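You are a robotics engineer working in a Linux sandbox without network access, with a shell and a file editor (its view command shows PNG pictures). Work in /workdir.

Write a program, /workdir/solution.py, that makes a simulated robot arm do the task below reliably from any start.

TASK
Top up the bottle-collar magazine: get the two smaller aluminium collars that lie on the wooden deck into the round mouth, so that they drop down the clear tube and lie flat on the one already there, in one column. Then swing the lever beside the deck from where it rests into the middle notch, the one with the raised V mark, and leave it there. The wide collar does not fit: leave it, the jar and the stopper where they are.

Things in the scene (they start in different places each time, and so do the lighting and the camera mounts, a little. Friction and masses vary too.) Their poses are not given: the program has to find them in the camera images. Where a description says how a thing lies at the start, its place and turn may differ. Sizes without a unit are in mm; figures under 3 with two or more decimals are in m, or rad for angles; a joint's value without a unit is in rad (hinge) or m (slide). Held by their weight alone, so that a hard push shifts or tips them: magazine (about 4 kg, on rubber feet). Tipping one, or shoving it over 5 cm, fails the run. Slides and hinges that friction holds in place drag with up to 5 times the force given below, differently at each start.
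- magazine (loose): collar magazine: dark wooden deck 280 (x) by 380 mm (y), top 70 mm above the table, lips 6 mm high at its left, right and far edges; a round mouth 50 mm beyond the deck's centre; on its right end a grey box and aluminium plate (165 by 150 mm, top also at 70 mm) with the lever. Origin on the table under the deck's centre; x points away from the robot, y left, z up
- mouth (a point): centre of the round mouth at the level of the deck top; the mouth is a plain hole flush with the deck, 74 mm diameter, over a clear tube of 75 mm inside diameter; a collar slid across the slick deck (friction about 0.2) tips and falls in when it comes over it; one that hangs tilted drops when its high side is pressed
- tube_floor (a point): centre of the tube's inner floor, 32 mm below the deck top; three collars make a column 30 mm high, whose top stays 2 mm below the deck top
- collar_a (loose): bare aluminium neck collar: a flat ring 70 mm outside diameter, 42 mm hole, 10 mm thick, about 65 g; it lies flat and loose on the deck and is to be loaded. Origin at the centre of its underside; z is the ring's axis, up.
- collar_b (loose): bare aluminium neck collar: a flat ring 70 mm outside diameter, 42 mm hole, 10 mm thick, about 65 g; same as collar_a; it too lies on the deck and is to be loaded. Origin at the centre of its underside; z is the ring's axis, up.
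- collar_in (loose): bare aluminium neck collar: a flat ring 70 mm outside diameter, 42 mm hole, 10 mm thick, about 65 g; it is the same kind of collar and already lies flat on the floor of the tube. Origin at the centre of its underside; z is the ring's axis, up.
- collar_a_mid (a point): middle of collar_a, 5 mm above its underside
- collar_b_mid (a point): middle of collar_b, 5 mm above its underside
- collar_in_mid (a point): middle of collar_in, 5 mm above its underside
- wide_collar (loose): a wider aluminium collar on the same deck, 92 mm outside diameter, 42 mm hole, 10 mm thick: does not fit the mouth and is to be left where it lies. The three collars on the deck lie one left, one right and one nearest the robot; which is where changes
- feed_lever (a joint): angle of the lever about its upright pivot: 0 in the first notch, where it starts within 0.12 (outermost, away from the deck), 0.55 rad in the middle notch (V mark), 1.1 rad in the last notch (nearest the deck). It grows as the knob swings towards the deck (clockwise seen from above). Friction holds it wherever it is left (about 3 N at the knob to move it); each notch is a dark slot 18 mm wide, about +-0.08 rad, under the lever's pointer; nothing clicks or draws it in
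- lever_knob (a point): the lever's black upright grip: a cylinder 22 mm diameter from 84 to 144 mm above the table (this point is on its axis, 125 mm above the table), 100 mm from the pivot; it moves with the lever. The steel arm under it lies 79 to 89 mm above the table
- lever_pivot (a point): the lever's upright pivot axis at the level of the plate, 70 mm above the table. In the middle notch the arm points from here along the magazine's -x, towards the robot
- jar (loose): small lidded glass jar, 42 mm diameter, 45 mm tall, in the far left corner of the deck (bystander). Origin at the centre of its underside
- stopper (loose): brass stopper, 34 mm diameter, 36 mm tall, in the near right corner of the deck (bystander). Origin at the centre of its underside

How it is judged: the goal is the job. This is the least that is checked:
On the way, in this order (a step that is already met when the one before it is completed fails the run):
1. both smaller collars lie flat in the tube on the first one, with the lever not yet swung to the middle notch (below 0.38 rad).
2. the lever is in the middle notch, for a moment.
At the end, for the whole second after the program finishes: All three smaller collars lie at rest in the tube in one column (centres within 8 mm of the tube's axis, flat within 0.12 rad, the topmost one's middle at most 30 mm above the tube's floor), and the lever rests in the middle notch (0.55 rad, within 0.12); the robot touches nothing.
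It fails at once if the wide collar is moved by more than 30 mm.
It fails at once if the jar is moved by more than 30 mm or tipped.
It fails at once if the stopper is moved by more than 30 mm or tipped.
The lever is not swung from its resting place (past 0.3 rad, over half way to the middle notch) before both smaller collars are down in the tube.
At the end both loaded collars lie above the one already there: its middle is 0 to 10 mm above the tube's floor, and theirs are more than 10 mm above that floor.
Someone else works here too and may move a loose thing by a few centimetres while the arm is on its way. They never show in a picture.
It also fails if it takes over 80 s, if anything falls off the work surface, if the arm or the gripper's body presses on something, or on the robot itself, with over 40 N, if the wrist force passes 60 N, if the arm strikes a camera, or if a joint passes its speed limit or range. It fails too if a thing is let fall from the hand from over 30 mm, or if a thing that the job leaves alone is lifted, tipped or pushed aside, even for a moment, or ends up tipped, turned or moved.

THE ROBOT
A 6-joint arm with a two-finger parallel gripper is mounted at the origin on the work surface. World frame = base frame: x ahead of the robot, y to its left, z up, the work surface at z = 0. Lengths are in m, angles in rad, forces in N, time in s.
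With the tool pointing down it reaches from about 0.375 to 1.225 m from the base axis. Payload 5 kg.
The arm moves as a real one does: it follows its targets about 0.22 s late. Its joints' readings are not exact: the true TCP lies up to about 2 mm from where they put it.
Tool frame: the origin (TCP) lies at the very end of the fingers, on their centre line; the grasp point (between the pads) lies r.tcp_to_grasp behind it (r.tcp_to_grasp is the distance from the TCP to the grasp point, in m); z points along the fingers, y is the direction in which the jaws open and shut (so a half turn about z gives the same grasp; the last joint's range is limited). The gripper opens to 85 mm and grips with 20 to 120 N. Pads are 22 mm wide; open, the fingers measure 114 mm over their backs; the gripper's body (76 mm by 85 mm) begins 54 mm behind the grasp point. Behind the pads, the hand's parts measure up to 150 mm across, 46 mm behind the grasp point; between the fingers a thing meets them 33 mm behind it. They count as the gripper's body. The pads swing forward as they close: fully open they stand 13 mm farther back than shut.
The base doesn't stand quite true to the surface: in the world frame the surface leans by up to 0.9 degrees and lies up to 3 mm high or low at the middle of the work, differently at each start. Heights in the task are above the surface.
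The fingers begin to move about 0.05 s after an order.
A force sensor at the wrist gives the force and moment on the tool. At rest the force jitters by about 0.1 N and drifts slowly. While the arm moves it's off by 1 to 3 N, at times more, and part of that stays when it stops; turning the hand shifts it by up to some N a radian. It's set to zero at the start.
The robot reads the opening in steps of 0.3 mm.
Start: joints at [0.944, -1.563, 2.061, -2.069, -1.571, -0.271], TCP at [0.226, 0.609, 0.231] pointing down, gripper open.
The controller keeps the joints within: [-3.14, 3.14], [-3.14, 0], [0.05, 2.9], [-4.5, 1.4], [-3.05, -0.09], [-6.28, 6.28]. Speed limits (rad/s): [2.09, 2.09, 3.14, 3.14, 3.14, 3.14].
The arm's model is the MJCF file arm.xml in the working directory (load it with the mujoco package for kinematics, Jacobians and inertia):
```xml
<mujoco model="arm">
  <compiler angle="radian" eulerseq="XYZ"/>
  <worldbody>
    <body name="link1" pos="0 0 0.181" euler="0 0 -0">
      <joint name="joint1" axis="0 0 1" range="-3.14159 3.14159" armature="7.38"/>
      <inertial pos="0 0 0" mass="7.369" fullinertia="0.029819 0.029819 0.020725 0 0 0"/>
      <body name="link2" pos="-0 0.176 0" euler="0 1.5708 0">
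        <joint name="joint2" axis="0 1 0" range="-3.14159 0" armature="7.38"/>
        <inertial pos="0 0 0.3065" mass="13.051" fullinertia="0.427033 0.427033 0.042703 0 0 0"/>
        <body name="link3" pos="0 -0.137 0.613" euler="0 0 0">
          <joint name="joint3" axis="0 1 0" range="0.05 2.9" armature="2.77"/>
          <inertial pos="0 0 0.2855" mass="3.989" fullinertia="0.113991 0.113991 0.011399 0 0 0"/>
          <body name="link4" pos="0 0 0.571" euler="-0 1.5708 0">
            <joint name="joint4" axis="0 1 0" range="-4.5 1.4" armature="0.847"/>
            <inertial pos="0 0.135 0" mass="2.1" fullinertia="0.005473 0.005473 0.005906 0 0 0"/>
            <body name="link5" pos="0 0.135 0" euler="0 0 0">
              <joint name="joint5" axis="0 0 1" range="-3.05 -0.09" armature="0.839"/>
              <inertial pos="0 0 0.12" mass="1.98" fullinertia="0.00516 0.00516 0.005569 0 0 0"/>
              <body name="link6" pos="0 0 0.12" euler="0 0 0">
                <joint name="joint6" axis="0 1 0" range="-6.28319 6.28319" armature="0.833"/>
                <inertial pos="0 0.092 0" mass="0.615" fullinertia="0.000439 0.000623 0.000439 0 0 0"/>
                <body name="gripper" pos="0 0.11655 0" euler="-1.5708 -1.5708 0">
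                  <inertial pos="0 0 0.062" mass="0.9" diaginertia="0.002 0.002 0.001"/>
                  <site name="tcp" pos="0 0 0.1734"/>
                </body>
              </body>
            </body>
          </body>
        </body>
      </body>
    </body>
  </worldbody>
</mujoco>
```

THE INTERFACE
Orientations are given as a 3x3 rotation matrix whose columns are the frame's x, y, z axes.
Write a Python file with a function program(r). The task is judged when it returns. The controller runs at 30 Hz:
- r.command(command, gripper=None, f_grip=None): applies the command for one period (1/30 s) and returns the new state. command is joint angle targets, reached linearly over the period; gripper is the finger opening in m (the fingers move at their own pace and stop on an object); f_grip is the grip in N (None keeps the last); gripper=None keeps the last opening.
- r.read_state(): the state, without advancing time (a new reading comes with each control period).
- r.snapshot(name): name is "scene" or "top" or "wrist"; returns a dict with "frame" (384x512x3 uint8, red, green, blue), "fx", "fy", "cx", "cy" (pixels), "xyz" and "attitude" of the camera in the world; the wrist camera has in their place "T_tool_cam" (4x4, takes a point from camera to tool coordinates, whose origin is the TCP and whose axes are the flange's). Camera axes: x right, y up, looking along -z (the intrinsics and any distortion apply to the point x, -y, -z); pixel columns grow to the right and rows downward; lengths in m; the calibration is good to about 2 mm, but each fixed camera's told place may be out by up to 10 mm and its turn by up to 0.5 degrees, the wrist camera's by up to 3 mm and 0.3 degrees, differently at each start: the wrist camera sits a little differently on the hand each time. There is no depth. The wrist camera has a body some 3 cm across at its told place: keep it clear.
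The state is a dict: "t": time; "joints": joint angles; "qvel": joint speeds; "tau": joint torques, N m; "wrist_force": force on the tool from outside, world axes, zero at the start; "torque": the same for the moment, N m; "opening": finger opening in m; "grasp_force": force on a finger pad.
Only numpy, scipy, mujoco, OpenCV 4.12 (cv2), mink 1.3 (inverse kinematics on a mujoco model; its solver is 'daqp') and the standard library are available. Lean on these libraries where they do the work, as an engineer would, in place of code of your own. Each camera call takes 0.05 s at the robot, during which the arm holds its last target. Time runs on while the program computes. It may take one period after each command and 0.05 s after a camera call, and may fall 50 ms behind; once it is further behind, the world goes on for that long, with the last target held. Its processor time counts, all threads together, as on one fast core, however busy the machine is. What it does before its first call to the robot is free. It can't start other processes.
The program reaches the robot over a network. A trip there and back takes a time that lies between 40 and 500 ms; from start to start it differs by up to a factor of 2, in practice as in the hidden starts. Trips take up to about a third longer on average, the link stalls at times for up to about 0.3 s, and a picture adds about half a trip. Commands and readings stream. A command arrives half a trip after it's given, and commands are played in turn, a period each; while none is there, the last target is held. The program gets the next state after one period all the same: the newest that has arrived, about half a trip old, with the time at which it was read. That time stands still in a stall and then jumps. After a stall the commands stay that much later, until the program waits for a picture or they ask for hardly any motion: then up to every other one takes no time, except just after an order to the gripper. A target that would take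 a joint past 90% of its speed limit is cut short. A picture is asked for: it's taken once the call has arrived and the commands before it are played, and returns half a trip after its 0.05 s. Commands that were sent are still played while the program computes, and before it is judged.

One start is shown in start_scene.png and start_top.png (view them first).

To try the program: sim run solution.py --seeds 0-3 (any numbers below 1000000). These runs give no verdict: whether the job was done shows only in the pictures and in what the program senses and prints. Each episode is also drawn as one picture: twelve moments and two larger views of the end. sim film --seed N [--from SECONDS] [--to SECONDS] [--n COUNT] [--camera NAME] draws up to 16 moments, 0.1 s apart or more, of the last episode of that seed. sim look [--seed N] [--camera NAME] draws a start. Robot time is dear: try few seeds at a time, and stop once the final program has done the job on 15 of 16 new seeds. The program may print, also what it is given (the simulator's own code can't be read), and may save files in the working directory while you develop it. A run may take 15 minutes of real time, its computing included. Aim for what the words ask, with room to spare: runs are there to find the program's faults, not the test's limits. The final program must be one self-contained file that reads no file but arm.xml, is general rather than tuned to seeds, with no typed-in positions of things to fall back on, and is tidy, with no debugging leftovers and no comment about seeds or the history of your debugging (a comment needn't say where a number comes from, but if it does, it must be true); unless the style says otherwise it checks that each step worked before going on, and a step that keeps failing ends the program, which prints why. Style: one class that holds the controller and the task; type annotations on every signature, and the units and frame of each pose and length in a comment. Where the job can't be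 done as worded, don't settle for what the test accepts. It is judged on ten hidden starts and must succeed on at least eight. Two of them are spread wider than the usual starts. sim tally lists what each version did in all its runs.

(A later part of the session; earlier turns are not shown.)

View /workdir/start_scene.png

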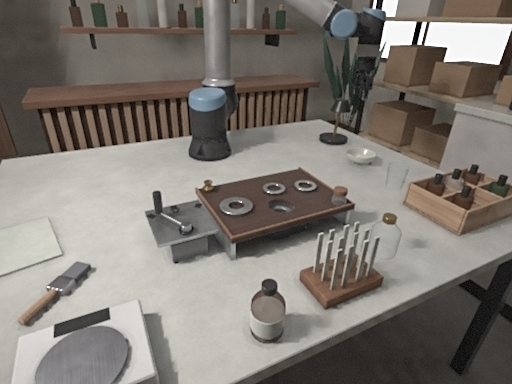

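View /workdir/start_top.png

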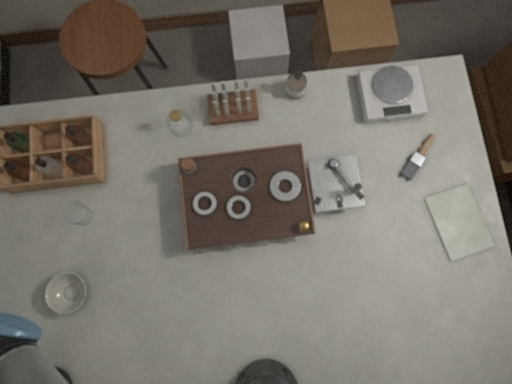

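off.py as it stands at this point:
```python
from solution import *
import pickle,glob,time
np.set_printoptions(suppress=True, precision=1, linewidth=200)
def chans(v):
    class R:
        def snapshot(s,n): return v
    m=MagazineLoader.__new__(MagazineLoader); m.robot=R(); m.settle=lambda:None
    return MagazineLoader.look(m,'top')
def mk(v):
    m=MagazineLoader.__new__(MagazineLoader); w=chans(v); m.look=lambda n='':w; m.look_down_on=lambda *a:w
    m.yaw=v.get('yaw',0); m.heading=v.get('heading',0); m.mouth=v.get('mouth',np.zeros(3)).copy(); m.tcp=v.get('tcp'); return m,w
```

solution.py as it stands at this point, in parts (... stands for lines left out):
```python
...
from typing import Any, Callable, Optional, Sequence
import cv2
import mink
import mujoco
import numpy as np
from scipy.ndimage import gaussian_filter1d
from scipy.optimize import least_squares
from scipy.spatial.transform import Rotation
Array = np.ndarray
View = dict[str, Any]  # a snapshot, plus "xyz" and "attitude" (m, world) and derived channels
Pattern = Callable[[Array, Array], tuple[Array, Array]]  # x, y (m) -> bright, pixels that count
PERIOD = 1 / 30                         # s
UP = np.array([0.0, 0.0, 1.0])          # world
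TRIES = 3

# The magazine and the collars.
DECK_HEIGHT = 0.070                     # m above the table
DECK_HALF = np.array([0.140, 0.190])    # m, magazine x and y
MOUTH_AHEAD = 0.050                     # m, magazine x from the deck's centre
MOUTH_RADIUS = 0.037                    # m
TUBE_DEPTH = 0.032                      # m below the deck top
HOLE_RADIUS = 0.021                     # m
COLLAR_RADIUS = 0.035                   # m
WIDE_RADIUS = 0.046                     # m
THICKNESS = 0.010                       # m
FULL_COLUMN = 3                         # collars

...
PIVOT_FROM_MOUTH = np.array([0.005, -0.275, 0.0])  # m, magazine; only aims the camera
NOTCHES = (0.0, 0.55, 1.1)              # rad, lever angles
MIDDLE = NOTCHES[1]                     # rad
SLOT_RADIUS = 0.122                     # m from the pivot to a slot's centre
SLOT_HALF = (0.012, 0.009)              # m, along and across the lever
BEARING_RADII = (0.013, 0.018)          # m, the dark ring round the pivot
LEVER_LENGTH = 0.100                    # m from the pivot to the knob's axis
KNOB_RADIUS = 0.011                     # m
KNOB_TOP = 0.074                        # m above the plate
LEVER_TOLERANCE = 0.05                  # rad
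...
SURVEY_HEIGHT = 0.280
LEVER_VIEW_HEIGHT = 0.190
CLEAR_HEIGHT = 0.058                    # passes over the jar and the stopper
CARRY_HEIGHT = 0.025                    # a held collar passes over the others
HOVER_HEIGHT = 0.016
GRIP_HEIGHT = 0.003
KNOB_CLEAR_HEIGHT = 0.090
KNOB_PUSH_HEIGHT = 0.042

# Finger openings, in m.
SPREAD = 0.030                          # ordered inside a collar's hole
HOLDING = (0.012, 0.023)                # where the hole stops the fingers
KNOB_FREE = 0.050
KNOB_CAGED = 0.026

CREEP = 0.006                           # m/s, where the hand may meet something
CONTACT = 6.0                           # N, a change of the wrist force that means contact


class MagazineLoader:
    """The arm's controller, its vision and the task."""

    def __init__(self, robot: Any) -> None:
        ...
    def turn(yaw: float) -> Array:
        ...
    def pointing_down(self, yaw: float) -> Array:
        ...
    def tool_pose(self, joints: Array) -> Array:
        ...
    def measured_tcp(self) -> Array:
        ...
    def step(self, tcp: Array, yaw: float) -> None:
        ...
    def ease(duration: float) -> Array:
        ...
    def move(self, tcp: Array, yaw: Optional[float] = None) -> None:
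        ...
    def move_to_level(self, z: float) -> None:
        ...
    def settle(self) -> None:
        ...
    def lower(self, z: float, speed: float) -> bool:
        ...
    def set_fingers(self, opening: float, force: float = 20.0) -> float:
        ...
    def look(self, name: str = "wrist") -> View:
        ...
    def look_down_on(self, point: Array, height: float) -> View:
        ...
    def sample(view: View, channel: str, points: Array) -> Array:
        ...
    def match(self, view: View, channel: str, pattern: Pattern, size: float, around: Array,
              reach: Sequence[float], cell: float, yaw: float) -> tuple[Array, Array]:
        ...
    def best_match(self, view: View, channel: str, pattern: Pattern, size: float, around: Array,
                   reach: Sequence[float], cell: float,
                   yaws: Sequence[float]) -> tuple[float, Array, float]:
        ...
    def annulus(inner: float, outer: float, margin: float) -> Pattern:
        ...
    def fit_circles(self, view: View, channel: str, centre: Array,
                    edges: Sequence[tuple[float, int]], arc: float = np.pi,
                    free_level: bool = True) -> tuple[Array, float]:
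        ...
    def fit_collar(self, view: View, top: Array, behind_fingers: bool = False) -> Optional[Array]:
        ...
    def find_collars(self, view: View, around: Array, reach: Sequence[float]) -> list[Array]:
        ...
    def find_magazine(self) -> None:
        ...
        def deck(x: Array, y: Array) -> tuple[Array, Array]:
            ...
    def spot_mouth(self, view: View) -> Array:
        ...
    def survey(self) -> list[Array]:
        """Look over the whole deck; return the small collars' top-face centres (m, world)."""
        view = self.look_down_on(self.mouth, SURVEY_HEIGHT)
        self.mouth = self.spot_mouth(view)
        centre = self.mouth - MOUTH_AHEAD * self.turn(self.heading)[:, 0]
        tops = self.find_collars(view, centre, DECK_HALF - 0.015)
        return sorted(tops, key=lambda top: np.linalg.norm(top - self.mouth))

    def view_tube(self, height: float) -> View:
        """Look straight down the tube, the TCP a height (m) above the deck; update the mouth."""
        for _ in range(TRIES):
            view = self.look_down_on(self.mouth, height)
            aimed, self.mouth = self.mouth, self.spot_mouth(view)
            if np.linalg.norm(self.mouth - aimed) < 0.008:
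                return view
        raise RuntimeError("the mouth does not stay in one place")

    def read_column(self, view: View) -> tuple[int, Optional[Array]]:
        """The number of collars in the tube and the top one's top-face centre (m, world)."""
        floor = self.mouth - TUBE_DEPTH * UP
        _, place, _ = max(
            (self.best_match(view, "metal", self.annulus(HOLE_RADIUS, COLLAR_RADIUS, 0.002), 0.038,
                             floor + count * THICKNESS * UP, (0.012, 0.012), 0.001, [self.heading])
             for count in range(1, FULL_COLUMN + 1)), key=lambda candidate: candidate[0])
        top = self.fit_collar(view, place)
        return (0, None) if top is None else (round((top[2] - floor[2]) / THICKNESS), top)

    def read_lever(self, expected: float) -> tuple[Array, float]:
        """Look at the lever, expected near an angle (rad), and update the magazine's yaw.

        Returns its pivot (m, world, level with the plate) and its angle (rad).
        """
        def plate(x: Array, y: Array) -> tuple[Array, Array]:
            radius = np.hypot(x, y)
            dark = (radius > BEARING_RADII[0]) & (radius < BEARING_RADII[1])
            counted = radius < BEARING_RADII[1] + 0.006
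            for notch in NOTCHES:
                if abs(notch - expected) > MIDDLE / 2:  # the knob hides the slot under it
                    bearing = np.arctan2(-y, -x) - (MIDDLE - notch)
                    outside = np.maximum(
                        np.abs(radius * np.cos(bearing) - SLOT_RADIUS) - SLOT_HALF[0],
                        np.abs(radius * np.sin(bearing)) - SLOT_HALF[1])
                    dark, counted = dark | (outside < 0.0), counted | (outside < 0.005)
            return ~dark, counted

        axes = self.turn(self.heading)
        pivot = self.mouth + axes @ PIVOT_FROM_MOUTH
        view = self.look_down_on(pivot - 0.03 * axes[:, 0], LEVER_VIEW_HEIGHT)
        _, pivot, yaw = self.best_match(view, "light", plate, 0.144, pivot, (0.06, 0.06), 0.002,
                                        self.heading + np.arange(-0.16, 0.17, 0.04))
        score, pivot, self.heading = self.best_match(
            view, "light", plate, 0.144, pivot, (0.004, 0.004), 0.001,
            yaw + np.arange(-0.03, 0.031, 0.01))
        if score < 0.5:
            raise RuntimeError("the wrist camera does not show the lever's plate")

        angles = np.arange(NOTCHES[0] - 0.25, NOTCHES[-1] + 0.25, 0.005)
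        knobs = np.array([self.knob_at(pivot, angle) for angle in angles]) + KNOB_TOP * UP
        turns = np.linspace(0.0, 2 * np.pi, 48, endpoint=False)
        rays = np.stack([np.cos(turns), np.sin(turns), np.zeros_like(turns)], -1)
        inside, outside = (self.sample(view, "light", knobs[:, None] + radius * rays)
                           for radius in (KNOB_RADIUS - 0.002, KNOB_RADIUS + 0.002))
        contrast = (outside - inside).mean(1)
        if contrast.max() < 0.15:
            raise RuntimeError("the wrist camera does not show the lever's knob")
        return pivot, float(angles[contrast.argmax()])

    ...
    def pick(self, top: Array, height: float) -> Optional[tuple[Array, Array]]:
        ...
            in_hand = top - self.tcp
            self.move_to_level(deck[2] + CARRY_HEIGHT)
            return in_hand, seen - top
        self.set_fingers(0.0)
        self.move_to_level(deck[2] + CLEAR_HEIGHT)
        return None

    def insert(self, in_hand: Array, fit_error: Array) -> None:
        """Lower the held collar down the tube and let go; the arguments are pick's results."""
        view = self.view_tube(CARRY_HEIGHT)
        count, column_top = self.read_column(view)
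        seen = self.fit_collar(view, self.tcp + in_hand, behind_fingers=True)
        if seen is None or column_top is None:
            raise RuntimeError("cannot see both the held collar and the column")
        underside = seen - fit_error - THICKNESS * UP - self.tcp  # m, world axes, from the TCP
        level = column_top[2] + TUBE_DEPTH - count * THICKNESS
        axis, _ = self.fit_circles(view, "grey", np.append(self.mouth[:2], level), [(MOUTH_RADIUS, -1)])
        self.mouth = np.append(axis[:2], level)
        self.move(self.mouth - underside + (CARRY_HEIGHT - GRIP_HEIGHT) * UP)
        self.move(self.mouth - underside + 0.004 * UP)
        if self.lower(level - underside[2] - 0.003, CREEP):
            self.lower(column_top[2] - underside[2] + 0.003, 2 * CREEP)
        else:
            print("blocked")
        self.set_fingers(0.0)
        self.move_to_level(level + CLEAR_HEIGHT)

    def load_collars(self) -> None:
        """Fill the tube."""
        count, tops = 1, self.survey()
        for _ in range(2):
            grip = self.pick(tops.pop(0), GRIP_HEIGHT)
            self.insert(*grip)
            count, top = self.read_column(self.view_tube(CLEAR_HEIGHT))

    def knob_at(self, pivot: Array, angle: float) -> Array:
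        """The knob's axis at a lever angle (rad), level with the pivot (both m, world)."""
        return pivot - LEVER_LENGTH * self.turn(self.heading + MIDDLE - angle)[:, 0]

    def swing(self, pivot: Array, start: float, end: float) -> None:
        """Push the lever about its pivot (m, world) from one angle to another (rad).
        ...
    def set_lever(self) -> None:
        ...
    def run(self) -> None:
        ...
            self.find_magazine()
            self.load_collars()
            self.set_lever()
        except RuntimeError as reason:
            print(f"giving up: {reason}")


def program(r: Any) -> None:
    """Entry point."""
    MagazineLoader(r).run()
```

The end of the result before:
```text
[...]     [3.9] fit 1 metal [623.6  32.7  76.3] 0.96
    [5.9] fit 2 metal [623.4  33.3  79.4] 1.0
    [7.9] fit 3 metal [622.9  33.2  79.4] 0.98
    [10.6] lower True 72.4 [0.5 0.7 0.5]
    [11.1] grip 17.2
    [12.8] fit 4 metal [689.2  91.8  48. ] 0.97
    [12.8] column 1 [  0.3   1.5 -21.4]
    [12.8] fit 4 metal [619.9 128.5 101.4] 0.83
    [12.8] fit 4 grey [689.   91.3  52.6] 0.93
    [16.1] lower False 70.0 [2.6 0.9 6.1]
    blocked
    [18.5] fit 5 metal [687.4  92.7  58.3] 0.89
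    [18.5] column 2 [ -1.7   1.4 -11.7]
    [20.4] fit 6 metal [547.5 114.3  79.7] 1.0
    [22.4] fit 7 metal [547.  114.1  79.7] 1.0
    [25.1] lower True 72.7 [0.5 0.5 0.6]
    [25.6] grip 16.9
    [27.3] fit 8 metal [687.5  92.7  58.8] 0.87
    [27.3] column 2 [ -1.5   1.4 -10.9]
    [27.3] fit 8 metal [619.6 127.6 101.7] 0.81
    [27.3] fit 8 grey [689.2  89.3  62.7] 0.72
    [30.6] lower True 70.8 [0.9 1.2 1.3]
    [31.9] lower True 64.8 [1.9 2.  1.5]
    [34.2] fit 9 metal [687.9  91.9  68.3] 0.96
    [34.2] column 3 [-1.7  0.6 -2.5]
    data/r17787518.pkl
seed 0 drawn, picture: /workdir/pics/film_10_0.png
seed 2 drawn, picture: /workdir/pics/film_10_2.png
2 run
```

```bash
cd /workdir; cat > mouths.py <<'E'
from off import *
import sys
rows=[]
for f in sys.argv[1:]:
    s,l=pickle.load(open(f,'rb')); r=[];r2=[]
    for v in s:
        if v['tag'][1]=='view_tube':
            m,w=mk(v); x,y=0.00025*np.mgrid[-190:190,-190:190]; P=m.mouth+np.stack([-x,-y,0*x],-1)
            r.append(m.sample(w,'frame',P)[...,::-1]); g=np.clip((m.sample(w,'grey',P)+.5)*400,0,255).astype('u1'); r2.append(np.dstack([g]*3))
    rows+= [np.hstack(r[:4]),np.hstack(r2[:4])]
cv2.imwrite('/tmp/m.png',np.vstack(rows))
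E
python mouths.py data/r17792356.pkl data/r17787518.pkl; python -c "
from off import *
s,l=pickle.load(open('data/r17792356.pkl','rb')); l[:,1:7]*=1e3; l[:,10:13]*=100;l[:,13]*=1e3
print(l[(l[:,0]>15.3)&(l[:,0]<17.6)][::2,:14])"
```

View /tmp/m.png

```text
[[  15.3  519.    85.4   74.1  518.9   85.4   75.9    6.4   -8.5   -0.7  -29.6  -23.4   -9.7   18.1]
 [  15.4  519.    85.4   73.7  518.9   85.4   75.5    6.6   -8.6   -0.3  -29.9  -22.   -10.1   18.1]
 [  15.4  519.    85.4   73.3  518.9   85.4   75.1    6.3   -8.5    0.1  -29.   -19.    -9.6   18.1]
 [  15.5  519.    85.4   73.1  519.    85.4   74.7    6.    -8.7    0.5  -31.6  -18.2   -9.6   18.1]
 [  15.6  519.    85.4   73.1  519.    85.4   74.3    6.    -9.     1.2  -34.7  -16.5   -9.7   18.1]
 [  15.6  519.    85.4   73.1  519.    85.4   74.     6.4   -9.     1.4  -35.7  -13.9   -8.8   18.1]
 [  15.7  519.    85.4   73.1  519.    85.3   73.7    6.1   -8.7    2.1  -39.4   -4.6   -7.3   18.1]
 [  15.8  519.    85.4   73.1  519.    85.3   73.5    5.7   -8.7    2.   -39.3    0.8   -7.3   18.1]
 [  15.9  519.    85.4   72.7  519.    85.3   73.3    5.4   -8.6    2.4  -40.3    6.1   -8.3   18.1]
 [  16.   519.    85.4   71.9  519.    85.3   73.3    5.4   -8.8    2.5  -41.8    5.9   -7.8   18.1]
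 [  16.1  519.    85.4   71.1  519.    85.3   73.2    5.3   -8.8    2.8  -42.2    8.3   -8.6   18.1]
 [  16.1  519.    85.4   70.3  519.1   85.3   73.     5.2   -8.9    3.   -47.3   12.6   -7.3   18.1]
 [  16.2  519.    85.4   69.5  519.1   85.3   72.6    4.6   -9.4    3.4  -52.3   20.4   -7.2   18.1]
 [  16.3  519.    85.4   68.7  519.1   85.3   72.1    4.    -9.8    4.6  -57.7   39.2   -6.5   18.1]
 [  16.3  519.    85.4   67.9  519.1   85.3   71.4    3.3  -10.     5.4  -65.    52.5   -5.4   18.4]
 [  16.4  519.    85.4   67.1  519.1   85.3   70.8    2.2  -10.3    5.9  -70.    64.5   -5.8   18.4]
 [  16.4  519.    85.4   66.3  519.1   85.3   70.8    2.2  -10.3    5.9  -70.    64.5   -5.8   18.4]
 [  16.5  519.    85.4   65.5  518.9   85.3   69.1    3.6  -11.1    1.4 -109.5   54.6   -8.8   19.2]
 [  16.6  519.    85.4   64.7  518.8   85.2   68.4    3.7  -11.3    1.8 -115.2   59.6   -7.8   19.2]
 [  16.7  519.    85.4   63.9  518.8   85.2   67.8    2.9  -11.5    2.2 -125.9   72.8   -7.5   19.5]
 [  16.7  519.    85.4   63.1  518.8   85.2   67.1    2.5  -12.     2.1 -137.7   84.7   -7.2   19.5]
 [  16.8  519.    85.4   62.3  518.7   85.2   66.4    2.1  -12.4    2.  -147.6   97.7   -7.8   19.5]
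 [  16.9  519.    85.4   61.5  518.8   85.2   65.8   -0.1  -12.8    9.7 -148.5  162.7   -5.9   19.5]
 [  17.4  519.    85.4   67.9  519.    85.4   67.     6.7   -8.7   -0.4  -30.   -24.2   -9.4    0. ]
 [  17.4  519.    85.4   70.   519.    85.4   67.3    6.6   -8.8   -0.4  -30.9  -22.9   -9.4    0. ]
 [  17.5  519.    85.4   76.3  519.    85.4   67.5    6.6   -9.    -0.5  -32.2  -23.5   -9.2    0. ]
 [  17.6  519.    85.4   86.7  519.    85.4   67.6    6.3   -8.8   -0.6  -31.8  -23.    -8.5    0. ]]
```

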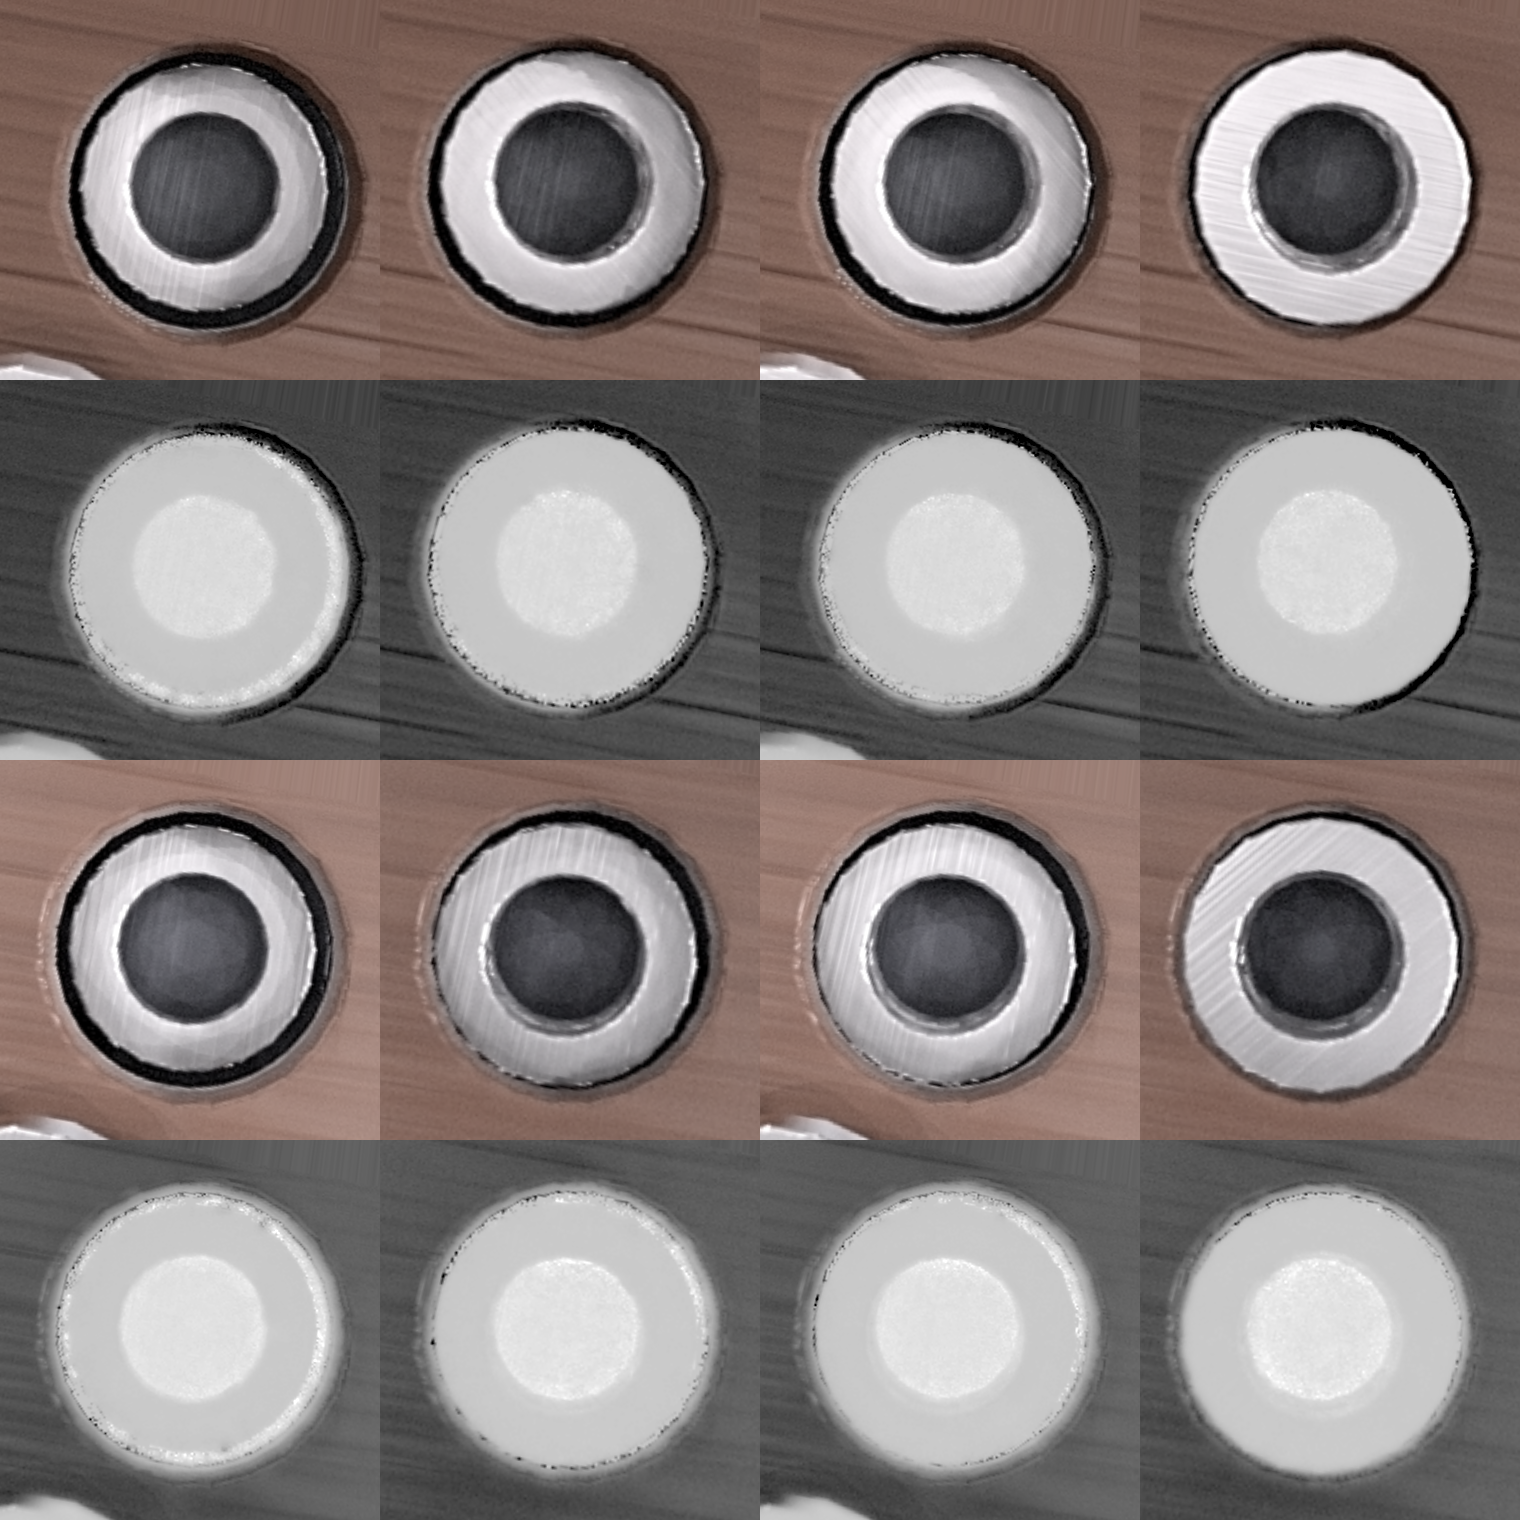

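```bash
cd /workdir; cat > mo2.py <<'E'
from off import *
import sys
for f in sys.argv[1:]:
    s,l=pickle.load(open(f,'rb')); print(f)
    for v in s:
        if v['tag'][1]=='view_tube':
            m,w=mk(v); m.mouth=m.spot_mouth(w); n,t=m.read_column(w); lev=t[2]+.032-n*.01
            c=np.r_[t[:2],lev-.012]
            a,sh=m.fit_circles(w,'light',c,[(.037,1)]); b,sh2=m.fit_circles(w,'light',c,[(.037,1)],free_level=False)
            print(n,t*1e3,(a-[0,0,lev])*1e3,round(sh,2),b[:2]*1e3,round(sh2,2))
E
python mo2.py data/r17792356.pkl data/r17787518.pkl data/r17666166.pkl
```

```text
data/r17792356.pkl
1 [517.4  86.4  51.1] [516.9  85.7 -13.7] 0.99 [516.9  85.6] 0.99
2 [517.9  84.4  61.9] [516.8  85.4 -12.5] 0.96 [516.9  85.3] 0.94
2 [517.9  84.1  62.1] [517.1  85.2 -13.4] 1.0 [517.   85.1] 0.97
3 [516.6  84.3  72.7] [516.7  84.2  -6.3] 0.86 [516.6  85.4] 0.54
data/r17787518.pkl
1 [689.2  91.8  48. ] [689.1  91.2 -13.7] 0.99 [689.1  91.1] 0.99
2 [687.4  92.7  58.3] [688.7  91.4 -13.3] 0.99 [688.7  91.4] 0.96
2 [687.5  92.7  58.8] [689.   91.4 -13.6] 0.92 [688.9  91.3] 0.91
3 [687.9  91.9  68.3] [687.4  92.2  -3.8] 0.81 [688.6  91.2] 0.58
data/r17666166.pkl
1 [524.4 192.2  46.7] [524.9 192.4 -11.6] 1.0 [524.9 192.4] 1.0
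2 [524.4 192.6  57.7] [525.  192.5 -13.3] 1.0 [525.  192.4] 1.0
2 [524.5 192.5  58. ] [525.1 192.4 -13. ] 1.0 [525.1 192.4] 1.0
3 [524.6 191.9  67.6] [523.5 191.3  -2.9] 0.71 [525.1 192.4] 0.6
```

```bash
cd /workdir; python - <<'E'
s=open('solution.py').read()
def cut(a,b,new):
    global s
    i=s.index(a); j=s.index(b,i); s=s[:i]+new+s[j:]
s=s.replace('''TUBE_DEPTH =''','''MOUTH_WALL = 0.013                      # m from the deck top to the foot of the mouth's wall
TUBE_DEPTH =''',1)
s=s.replace("CONTACT = 6.0 ","CONTACT = 4.0 ")
cut("    def view_tube","    def read_lever",'''    def view_tube(self) -> View:
        """Look straight down the tube from the carrying height, following it if it was moved."""
        for _ in range(TRIES):
            view = self.look_down_on(self.mouth, CARRY_HEIGHT)
            aimed, self.mouth = self.mouth, self.spot_mouth(view)
            if np.linalg.norm(self.mouth - aimed) < 0.008:
                return view
        raise RuntimeError("the mouth does not stay in one place")

    def spot_column(self, view: View) -> Array:
        """The rough top-face centre (m, world) of the uppermost collar in or on the mouth."""
        ring = self.annulus(HOLE_RADIUS, COLLAR_RADIUS, 0.002)
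        found = [self.best_match(view, "metal", ring, 0.038, self.mouth + height * UP,
                                 (0.016, 0.016), 0.001, [self.heading])
                 for height in np.arange(THICKNESS - TUBE_DEPTH, THICKNESS, THICKNESS / 2)]
        return max(found, key=lambda candidate: candidate[0])[1]

    def measure_tube(self, view: View) -> float:
        """Measure the mouth exactly; return the z (m, world) of the top of the column in it."""
        top = self.fit_collar(view, self.spot_column(view))
        if top is None:
            raise RuntimeError("no flat collar shows in the tube")
        count = round((top[2] - self.mouth[2] + TUBE_DEPTH) / THICKNESS)
        level = top[2] - count * THICKNESS + TUBE_DEPTH
        axis, share = self.fit_circles(view, "light", np.append(top[:2], level - MOUTH_WALL),
                                       [(MOUTH_RADIUS, 1)], free_level=False)
        self.mouth = np.append((axis if share > 0.6 else top)[:2], level)
        return top[2]

''')
cut("    def insert","    def knob_at",'''    def insert(self, in_hand: Array, fit_error: Array) -> float:
        """Lower the held collar down the tube and let go; the arguments are pick's results.

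        Returns the z (m, world) of the top of the column that it was put on.
        """
        view = self.view_tube()
        column = self.measure_tube(view)
        expected = self.tcp + in_hand
        seen = self.fit_collar(view, expected, behind_fingers=True)
        if seen is None:
            print("the held collar does not show clearly; taking it as centred on the fingers")
        top = expected if seen is None else seen - fit_error
        at_rim = self.mouth + self.tcp - (top - THICKNESS * UP)  # TCP with its underside there
        self.move(np.append(at_rim[:2], self.tcp[2]))
        self.move(at_rim + 0.003 * UP)
        if not self.lower(at_rim[2] + column - self.mouth[2] + 0.004, 1.3 * CREEP):
            print("the collar touched the mouth; letting it tip in")
        self.set_fingers(0.0)
        self.move_to_level(self.mouth[2] + CLEAR_HEIGHT)
        return column

    def seat(self, column: float) -> bool:
        """Whether a new collar lies flat on the column whose top was at z = column (m, world).

        One that hangs in the mouth is pressed down on its high side.
        """
        for _ in range(TRIES):
            view = self.look_down_on(self.mouth, CLEAR_HEIGHT)
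            rough = self.spot_column(view)
            top = self.fit_collar(view, rough)
            if top is not None and top[2] < column + THICKNESS + 0.003:
                return top[2] > column + THICKNESS / 2
            print("the collar hangs in the mouth; pressing its high side")
            lean = ((rough if top is None else top) - self.mouth)[:2]  # it rests on the rim there
            spot = self.mouth + np.append(lean, 0.0) * PRESS_RADIUS / np.linalg.norm(lean)
            self.move(spot + CLEAR_HEIGHT * UP)
            self.move(spot + HOVER_HEIGHT * UP)
            self.lower(max(column + THICKNESS + 0.002, self.mouth[2] - 0.004), CREEP)
            self.move_to_level(self.mouth[2] + CLEAR_HEIGHT)
        raise RuntimeError("a collar stays hanging in the mouth")

    def load_collars(self) -> None:
        """Bring the small collars from the deck until the column is complete."""
        tops: list[Array] = []  # m, world
        failures = 0
        while failures < TRIES:
            tops = tops or self.survey()
            grip = self.pick(tops.pop(0), GRIP_HEIGHT - 0.001 * failures) if tops else None
            if grip is not None:
                column = self.insert(*grip)
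                if self.seat(column):
                    count = round((column - self.mouth[2] + TUBE_DEPTH) / THICKNESS) + 1
                    print(f"{count} collars lie flat in the tube")
                    if count >= FULL_COLUMN:
                        return
                    continue
            print("no collar was loaded; looking over the deck again")
            tops, failures = [], failures + 1
        raise RuntimeError("could not bring both collars into the tube")

''')
s=s.replace('''# Finger openings''','''PRESS_RADIUS = 0.022                    # m from the tube's axis; the shut fingers clear the rim

# Finger openings''')
open('solution.py','w').write(s)
d=open('dev.py').read()
i=d.index("    def read_column"); j=d.index("def program")
d=d[:i]+'''    def spot_column(s,v):
        o=super().spot_column(v); s.P('column',(o-s.mouth)*1e3); return o
'''+d[j:]
open('dev.py','w').write(d)
E
cat > inj.py <<'E'
_mv=MagazineLoader.move
def mv(s,p,y=None):
    import sys
    if sys._getframe(1).f_code.co_name=='insert':
        p=p+(np.array([.007,0,0]) if sys._getframe(1).f_locals['column']<s.mouth[2]-.017 else np.array([-.003,.005,0]))
    _mv(s,p,y)
MagazineLoader.move=mv
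MagazineLoader.set_lever=lambda s:None
E
cat solution.py dev.py inj.py > x.py; sim run x.py --seeds 3,4
```

```text
seed 3: ran (29.98 s, 0.16 s of it while the program computed)
  peaks (forces smoothed over 0.04 s; joint_speed as a share of its limit): {'wrist_N': 9.42, 'joint_speed': 0.44}
  printed:
    [3.6] fit 1 metal [473.7 -43.   72.1] 0.96
    [3.6] fit 1 metal [384.3 178.3  73.7] 0.93
    [5.6] fit 2 metal [473.2 -43.1  76.4] 1.0
    [7.5] fit 3 metal [472.1 -43.3  76.4] 0.99
    [10.2] lower True 69.4 [0.5 0.8 0.5]
    [10.6] grip 18.9
    [12.5] column [  0.  -1. -22.]
    [12.5] fit 4 metal [499.8  60.8  45.2] 0.97
    [12.5] fit 4 light [500.7  60.9  54.2] 0.99
    [12.5] fit 4 metal [423.8  82.2  98.4] 0.81
    [15.1] lower False 52.2 [1.5 0.8 6.4]
    the collar touched the mouth; letting it tip in
    [17.4] column [  5.    0.2 -22. ]
    [17.4] fit 5 metal [506.6  61.7  34.5] 0.66
    no collar was loaded; looking over the deck again
    [19.3] fit 6 metal [384.3 178.4  73.9] 0.94
    [21.4] fit 7 metal [385.2 177.   76.1] 1.0
    [23.4] fit 8 metal [384.4 176.4  76.1] 0.99
    [26.2] lower True 68.1 [0.6 0.5 0.6]
    [26.6] grip 18.4
    [28.5] column [  7.   -0.7 -22. ]
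    [28.5] fit 9 metal [507.2  61.5  41.1] 0.63
    giving up: no flat collar shows in the tube
    data/r17934646.pkl
seed 4: ran (32.49 s, 0.25 s of it while the program computed)
  peaks (forces smoothed over 0.04 s; joint_speed as a share of its limit): {'wrist_N': 23.7, 'joint_speed': 0.38}
  printed:
    [3.3] fit 1 metal [476.9 254.4  77. ] 0.96
    [3.3] fit 1 metal [443.   43.6  78.1] 0.98
    [5.6] fit 2 metal [477.3 252.8  79.1] 0.99
    [7.6] fit 3 metal [476.7 252.3  79.1] 0.98
    [10.0] lower False 72.1 [ 4.9  1.3 11.5]
    [10.5] grip 17.5
    [12.2] column [  1.2   0.8 -22. ]
    [12.2] fit 4 metal [527.8 138.7  46.6] 0.99
    [12.2] fit 4 light [527.6 138.9  55.6] 1.0
    [12.2] fit 4 metal [457.6 176.9  97.4] 0.76
    [15.0] lower False 57.3 [1.4 0.6 7.3]
    the collar touched the mouth; letting it tip in
    [17.3] column [  0.2   1.  -22. ]
    [17.3] fit 5 metal [528.1 140.7  57.1] 0.95
    2 collars lie flat in the tube
    [19.0] fit 6 metal [442.4  43.5  80.3] 0.99
    [21.0] fit 7 metal [441.8  43.   80.3] 1.0
    [23.6] lower False 73.3 [ 5.1  1.5 14.6]
    [24.0] grip 17.2
    [25.9] column [  0.2   1.  -22. ]
    [25.9] fit 8 metal [528.1 140.6  57.3] 0.92
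    [25.9] fit 8 light [527.7 139.2  56.3] 1.0
    [25.9] fit 8 metal [457.8 175.7  99.3] 0.79
    [28.7] lower False 67.4 [1.3 0.7 8.2]
    the collar touched the mouth; letting it tip in
    [31.0] column [ 2.  -0.4 -7. ]
    [31.0] fit 9 metal [529.4 139.2  67.6] 0.94
    3 collars lie flat in the tube
    data/r17932958.pkl
seed 3 drawn, picture: /workdir/pics/film_12_3.png
seed 4 drawn, picture: /workdir/pics/film_12_4.png
2 run
```

```bash
cd /workdir; python -c "
from off import *
r=[]
for f,ii in (('17934646',(4,5,9)),('17932958',(4,5,9))):
    s,l=pickle.load(open(f'data/r{f}.pkl','rb'))
    r.append(np.hstack([cv2.resize(s[i]['frame'][0:180,168:348,::-1],None,fx=3,fy=3,interpolation=cv2.INTER_CUBIC) for i in ii]))
cv2.imwrite('/tmp/m.png',np.vstack(r))
l[:,1:7]*=1e3; l[:,10:13]*=100;l[:,13]*=1e3
print(l[(l[:,0]>9.4)&(l[:,0]<10.8)][:,:14])
print(l[(l[:,0]>23)&(l[:,0]<24)][:,:14])"
```

View /tmp/m.png

```text
[[  9.4 477.3 252.8  75.5 477.3 252.8  77.3   0.7   5.5   0.4  16.   -2.2  -5.1   0. ]
 [  9.4 477.3 252.8  75.3 477.3 252.8  77.1   0.9   5.3   0.4  14.7  -1.6  -4.2   0. ]
 [  9.5 477.3 252.8  75.1 477.3 252.8  76.9   1.    5.3   0.7  15.6  -2.1  -4.9   0. ]
 [  9.5 477.3 252.8  74.9 477.3 252.8  76.8   0.8   5.1   0.6  15.7  -3.7  -5.6   0. ]
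 [  9.5 477.3 252.8  74.7 477.3 252.8  76.5   0.6   5.2   0.7  15.4  -2.3  -6.1   0. ]
 [  9.6 477.3 252.8  74.5 477.3 252.8  76.4   0.7   5.    0.5  13.8  -2.5  -5.1   0. ]
 [  9.6 477.3 252.8  74.3 477.3 252.8  76.2   0.8   5.1   0.4  15.7  -3.1  -5.3   0. ]
 [  9.6 477.3 252.8  74.1 477.3 252.8  76.    1.1   5.3   0.4  16.   -3.9  -4.4   0. ]
 [  9.7 477.3 252.8  73.9 477.3 252.8  75.8   1.2   5.2   0.6  15.1  -2.8  -5.2   0. ]
 [  9.7 477.3 252.8  73.7 477.3 252.8  75.5   1.1   5.    0.5  14.9  -4.2  -5.8   0. ]
 [  9.7 477.3 252.8  73.5 477.3 252.8  75.3   1.    4.8   0.3  15.3  -2.6  -4.1   0. ]
 [  9.8 477.3 252.8  73.3 477.3 252.8  75.1   1.1   5.    0.2  16.2  -2.6  -4.3   0. ]
 [  9.8 477.3 252.8  73.1 477.3 252.8  74.9   1.4   4.8   0.2  15.8  -4.1  -3.7   0. ]
 [  9.8 477.3 252.8  72.9 477.3 252.8  74.7   1.1   5.    0.3  14.8  -4.5  -5.1   0. ]
 [  9.9 477.3 252.8  72.7 477.3 252.8  74.5   0.8   5.1   0.3  13.6  -4.4  -3.6   0. ]
 [  9.9 477.3 252.8  72.5 477.3 252.8  74.4   0.8   5.    0.2  15.   -3.1  -4.3   0. ]
 [  9.9 477.3 252.8  72.3 477.3 252.8  74.2   1.1   5.1   0.3  15.6  -1.9  -4.9   0. ]
 [ 10.  477.3 252.8  72.1 477.3 252.8  73.9   1.1   5.    0.4  14.4  -3.6  -3.7   0. ]
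 [ 10.  477.3 252.8  72.1 477.3 252.8  73.7  -0.5   4.9   5.2   8.8  42.1  -3.5   0. ]
 [ 10.  477.3 252.8  75.7 477.4 252.9  73.7  -3.8   4.3  11.3 -11.8 129.9  -5.    0. ]
 [ 10.5 477.3 252.8  75.9 477.3 252.8  75.5   0.3   5.1  -0.3  15.7   0.5  -5.3  17.5]
 [ 10.6 477.3 252.8  76.8 477.3 252.8  75.5   0.5   5.3  -0.3  15.7  -2.9  -5.   17.5]
 [ 10.6 477.3 252.8  78.7 477.3 252.8  75.6   0.6   5.4  -0.2  15.9  -2.3  -4.6  17.5]
 [ 10.6 477.3 252.8  81.6 477.3 252.8  75.6   0.6   5.2  -0.4  17.1  -2.   -5.5  17.5]
 [ 10.7 477.3 252.8  84.9 477.3 252.8  75.6   0.7   5.2  -0.4  15.   -2.8  -4.   17.5]
 [ 10.7 477.3 252.8  88.3 477.3 252.8  75.7   0.6   5.3  -0.5  16.   -1.4  -6.1  17.5]
 [ 10.7 477.3 252.8  91.1 477.2 252.8  75.8   0.3   5.   -1.   15.5  -0.7  -5.6  17.5]
 [ 10.8 477.3 252.8  93.  477.2 252.8  76.2   0.4   4.9  -1.3  16.2  -2.1  -5.   17.5]]
[[ 23.  442.4  43.5  75.5 442.4  43.5  77.3   1.1   5.5   0.2  15.4  -4.1  -5.    0. ]
 [ 23.1 442.4  43.5  75.3 442.4  43.5  77.2   1.    5.4   0.2  15.8  -4.7  -4.3   0. ]
 [ 23.1 442.4  43.5  75.1 442.4  43.5  77.    0.7   5.3   0.3  15.8  -5.   -5.1   0. ]
 [ 23.1 442.4  43.5  74.9 442.4  43.5  76.8   0.7   5.2   0.3  15.2  -1.4  -5.5   0. ]
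 [ 23.2 442.4  43.5  74.7 442.4  43.5  76.6   0.7   5.4   0.3  14.6  -3.5  -4.9   0. ]
 [ 23.2 442.4  43.5  74.5 442.4  43.5  76.4   0.8   5.4   0.3  15.   -2.7  -5.    0. ]
 [ 23.2 442.4  43.5  74.3 442.4  43.5  76.2   0.9   5.4   0.6  14.6  -3.6  -4.8   0. ]
 [ 23.3 442.4  43.5  74.1 442.4  43.5  76.    0.6   5.2   0.7  15.2  -2.5  -5.5   0. ]
 [ 23.3 442.4  43.5  73.9 442.4  43.5  75.8   0.6   5.5   0.6  14.9  -1.6  -5.1   0. ]
 [ 23.3 442.4  43.5  73.7 442.4  43.5  75.5   0.8   5.2   0.4  15.2  -2.2  -5.5   0. ]
 [ 23.4 442.4  43.5  73.5 442.4  43.5  75.4   0.6   5.4   0.5  14.4  -1.5  -4.6   0. ]
 [ 23.4 442.4  43.5  73.3 442.4  43.5  75.2   0.7   5.    0.3  14.2  -2.5  -5.1   0. ]
 [ 23.4 442.4  43.5  73.3 442.4  43.5  75.    0.7   5.2   0.5  14.8  -2.9  -4.5   0. ]
 [ 23.5 442.4  43.5  73.3 442.4  43.5  74.8   0.6   5.1   0.5  15.9  -2.6  -5.4   0. ]
 [ 23.5 442.4  43.5  73.3 442.4  43.5  74.6   0.7   5.2   0.3  14.1  -4.7  -4.6   0. ]
 [ 23.5 442.4  43.5  73.3 442.4  43.5  74.4  -2.4   5.8   8.   32.4  91.6  -4.2   0. ]
 [ 23.6 442.4  43.5  76.4 442.6  43.5  74.3  -4.9   6.9  14.9  56.5 167.4  -5.   -0. ]]
```

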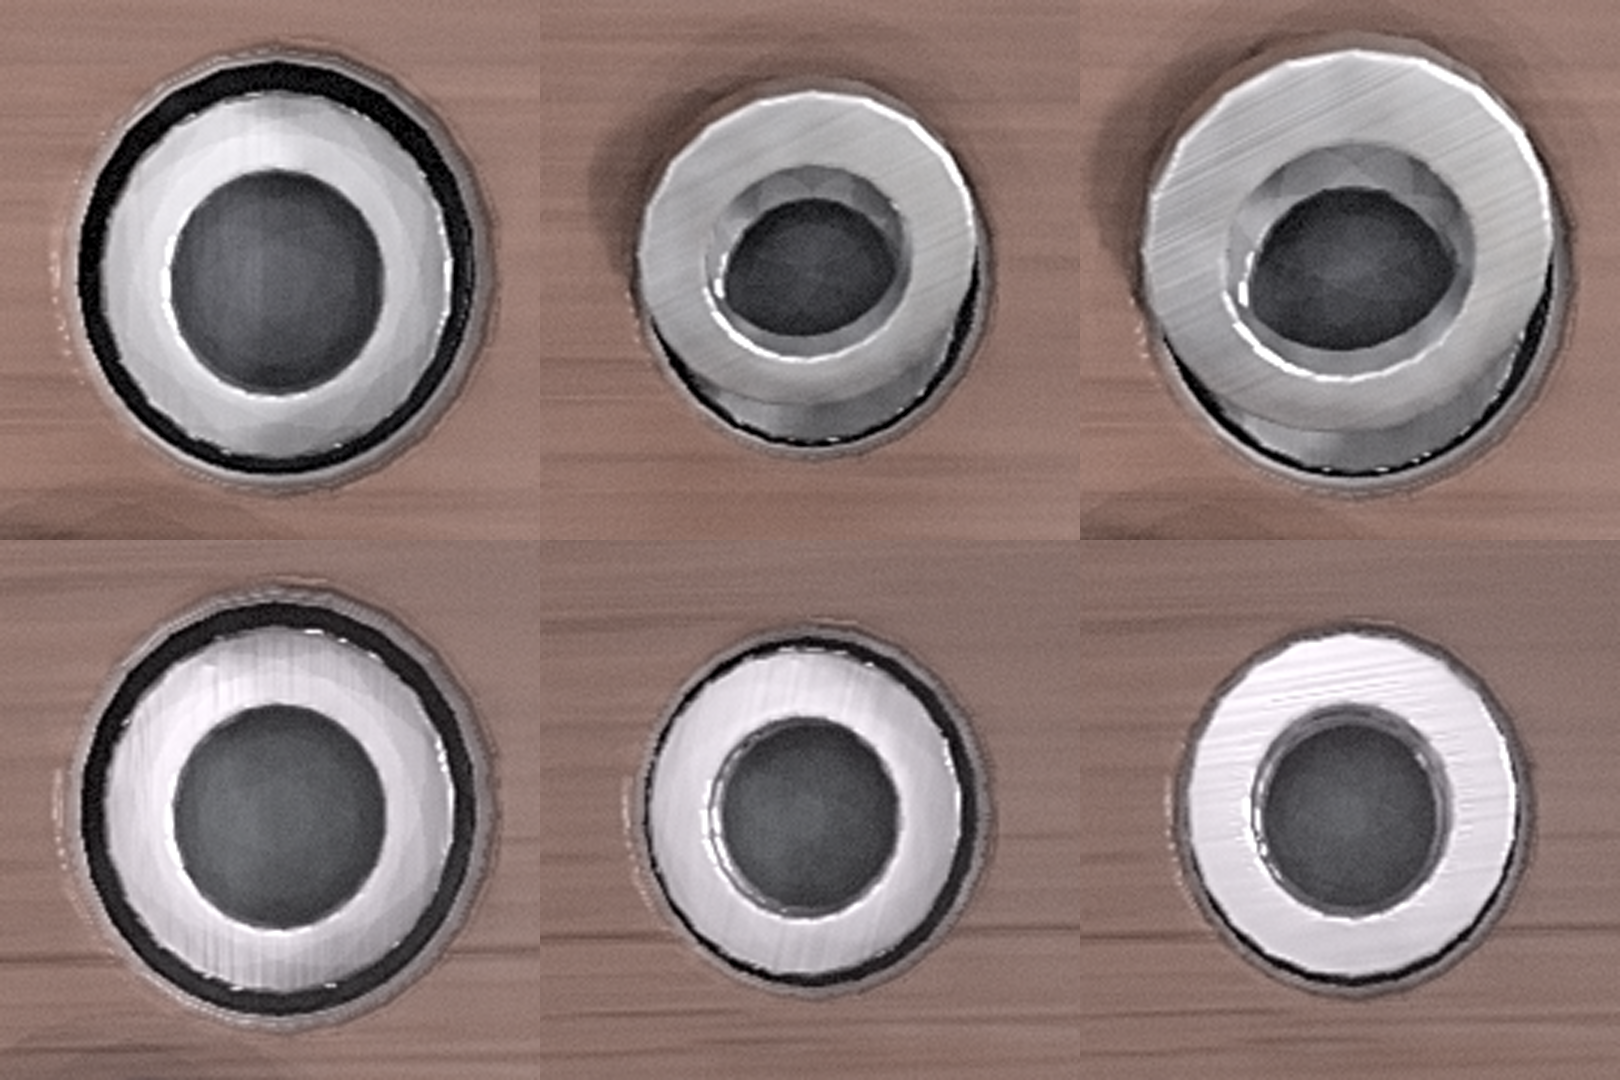

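```bash
cd /workdir; cat > tri.py <<'E'
from off import *
for f in sorted(glob.glob('data/r*.pkl')):
    s,l=pickle.load(open(f,'rb'))
    for i,v in enumerate(s):
        if v['tag'][0]=='pick':
            m,w=mk(s[i-1]); t=m.find_collars(w,np.r_[w['xyz'][:2],.07],(.06,.06)); t=min(t,key=lambda p:np.linalg.norm((p-w['xyz'])[:2]))
            m2,w2=mk(v); h=m2.fit_collar(w2,t,True)
            if h is None: continue
            a=t-w['xyz']; b=h-w2['xyz']; k=np.linalg.lstsq(np.c_[a,-b],w2['xyz']-w['xyz'],rcond=None)[0]
            print(f,i,round(k[0],4),round((k[0]-1)*a[2]*1e3,2),(m.turn(m.yaw).T@(h-t))*1e3)
E
python tri.py
```

```text
data/r17666166.pkl 3 0.9951 0.91 [-0.6 -0.4  0. ]
data/r17666166.pkl 7 0.9983 0.31 [-0.4 -0.6  0. ]
data/r17787518.pkl 3 0.996 0.74 [-0.5 -0.2  0. ]
data/r17787518.pkl 7 0.9964 0.68 [-0.5 -0.3  0. ]
data/r17792356.pkl 3 0.9924 1.41 [-1.  -0.6  0. ]
data/r17792356.pkl 7 0.9956 0.83 [-0.7 -0.8  0. ]
data/r17932958.pkl 3 0.9974 0.49 [-0.5 -0.7  0. ]
data/r17932958.pkl 7 0.9969 0.59 [-0.5 -0.6  0. ]
data/r17934646.pkl 3 0.9903 1.81 [-1.1 -0.2  0. ]
data/r17934646.pkl 8 0.9946 1.02 [-0.8 -0.6  0. ]
```

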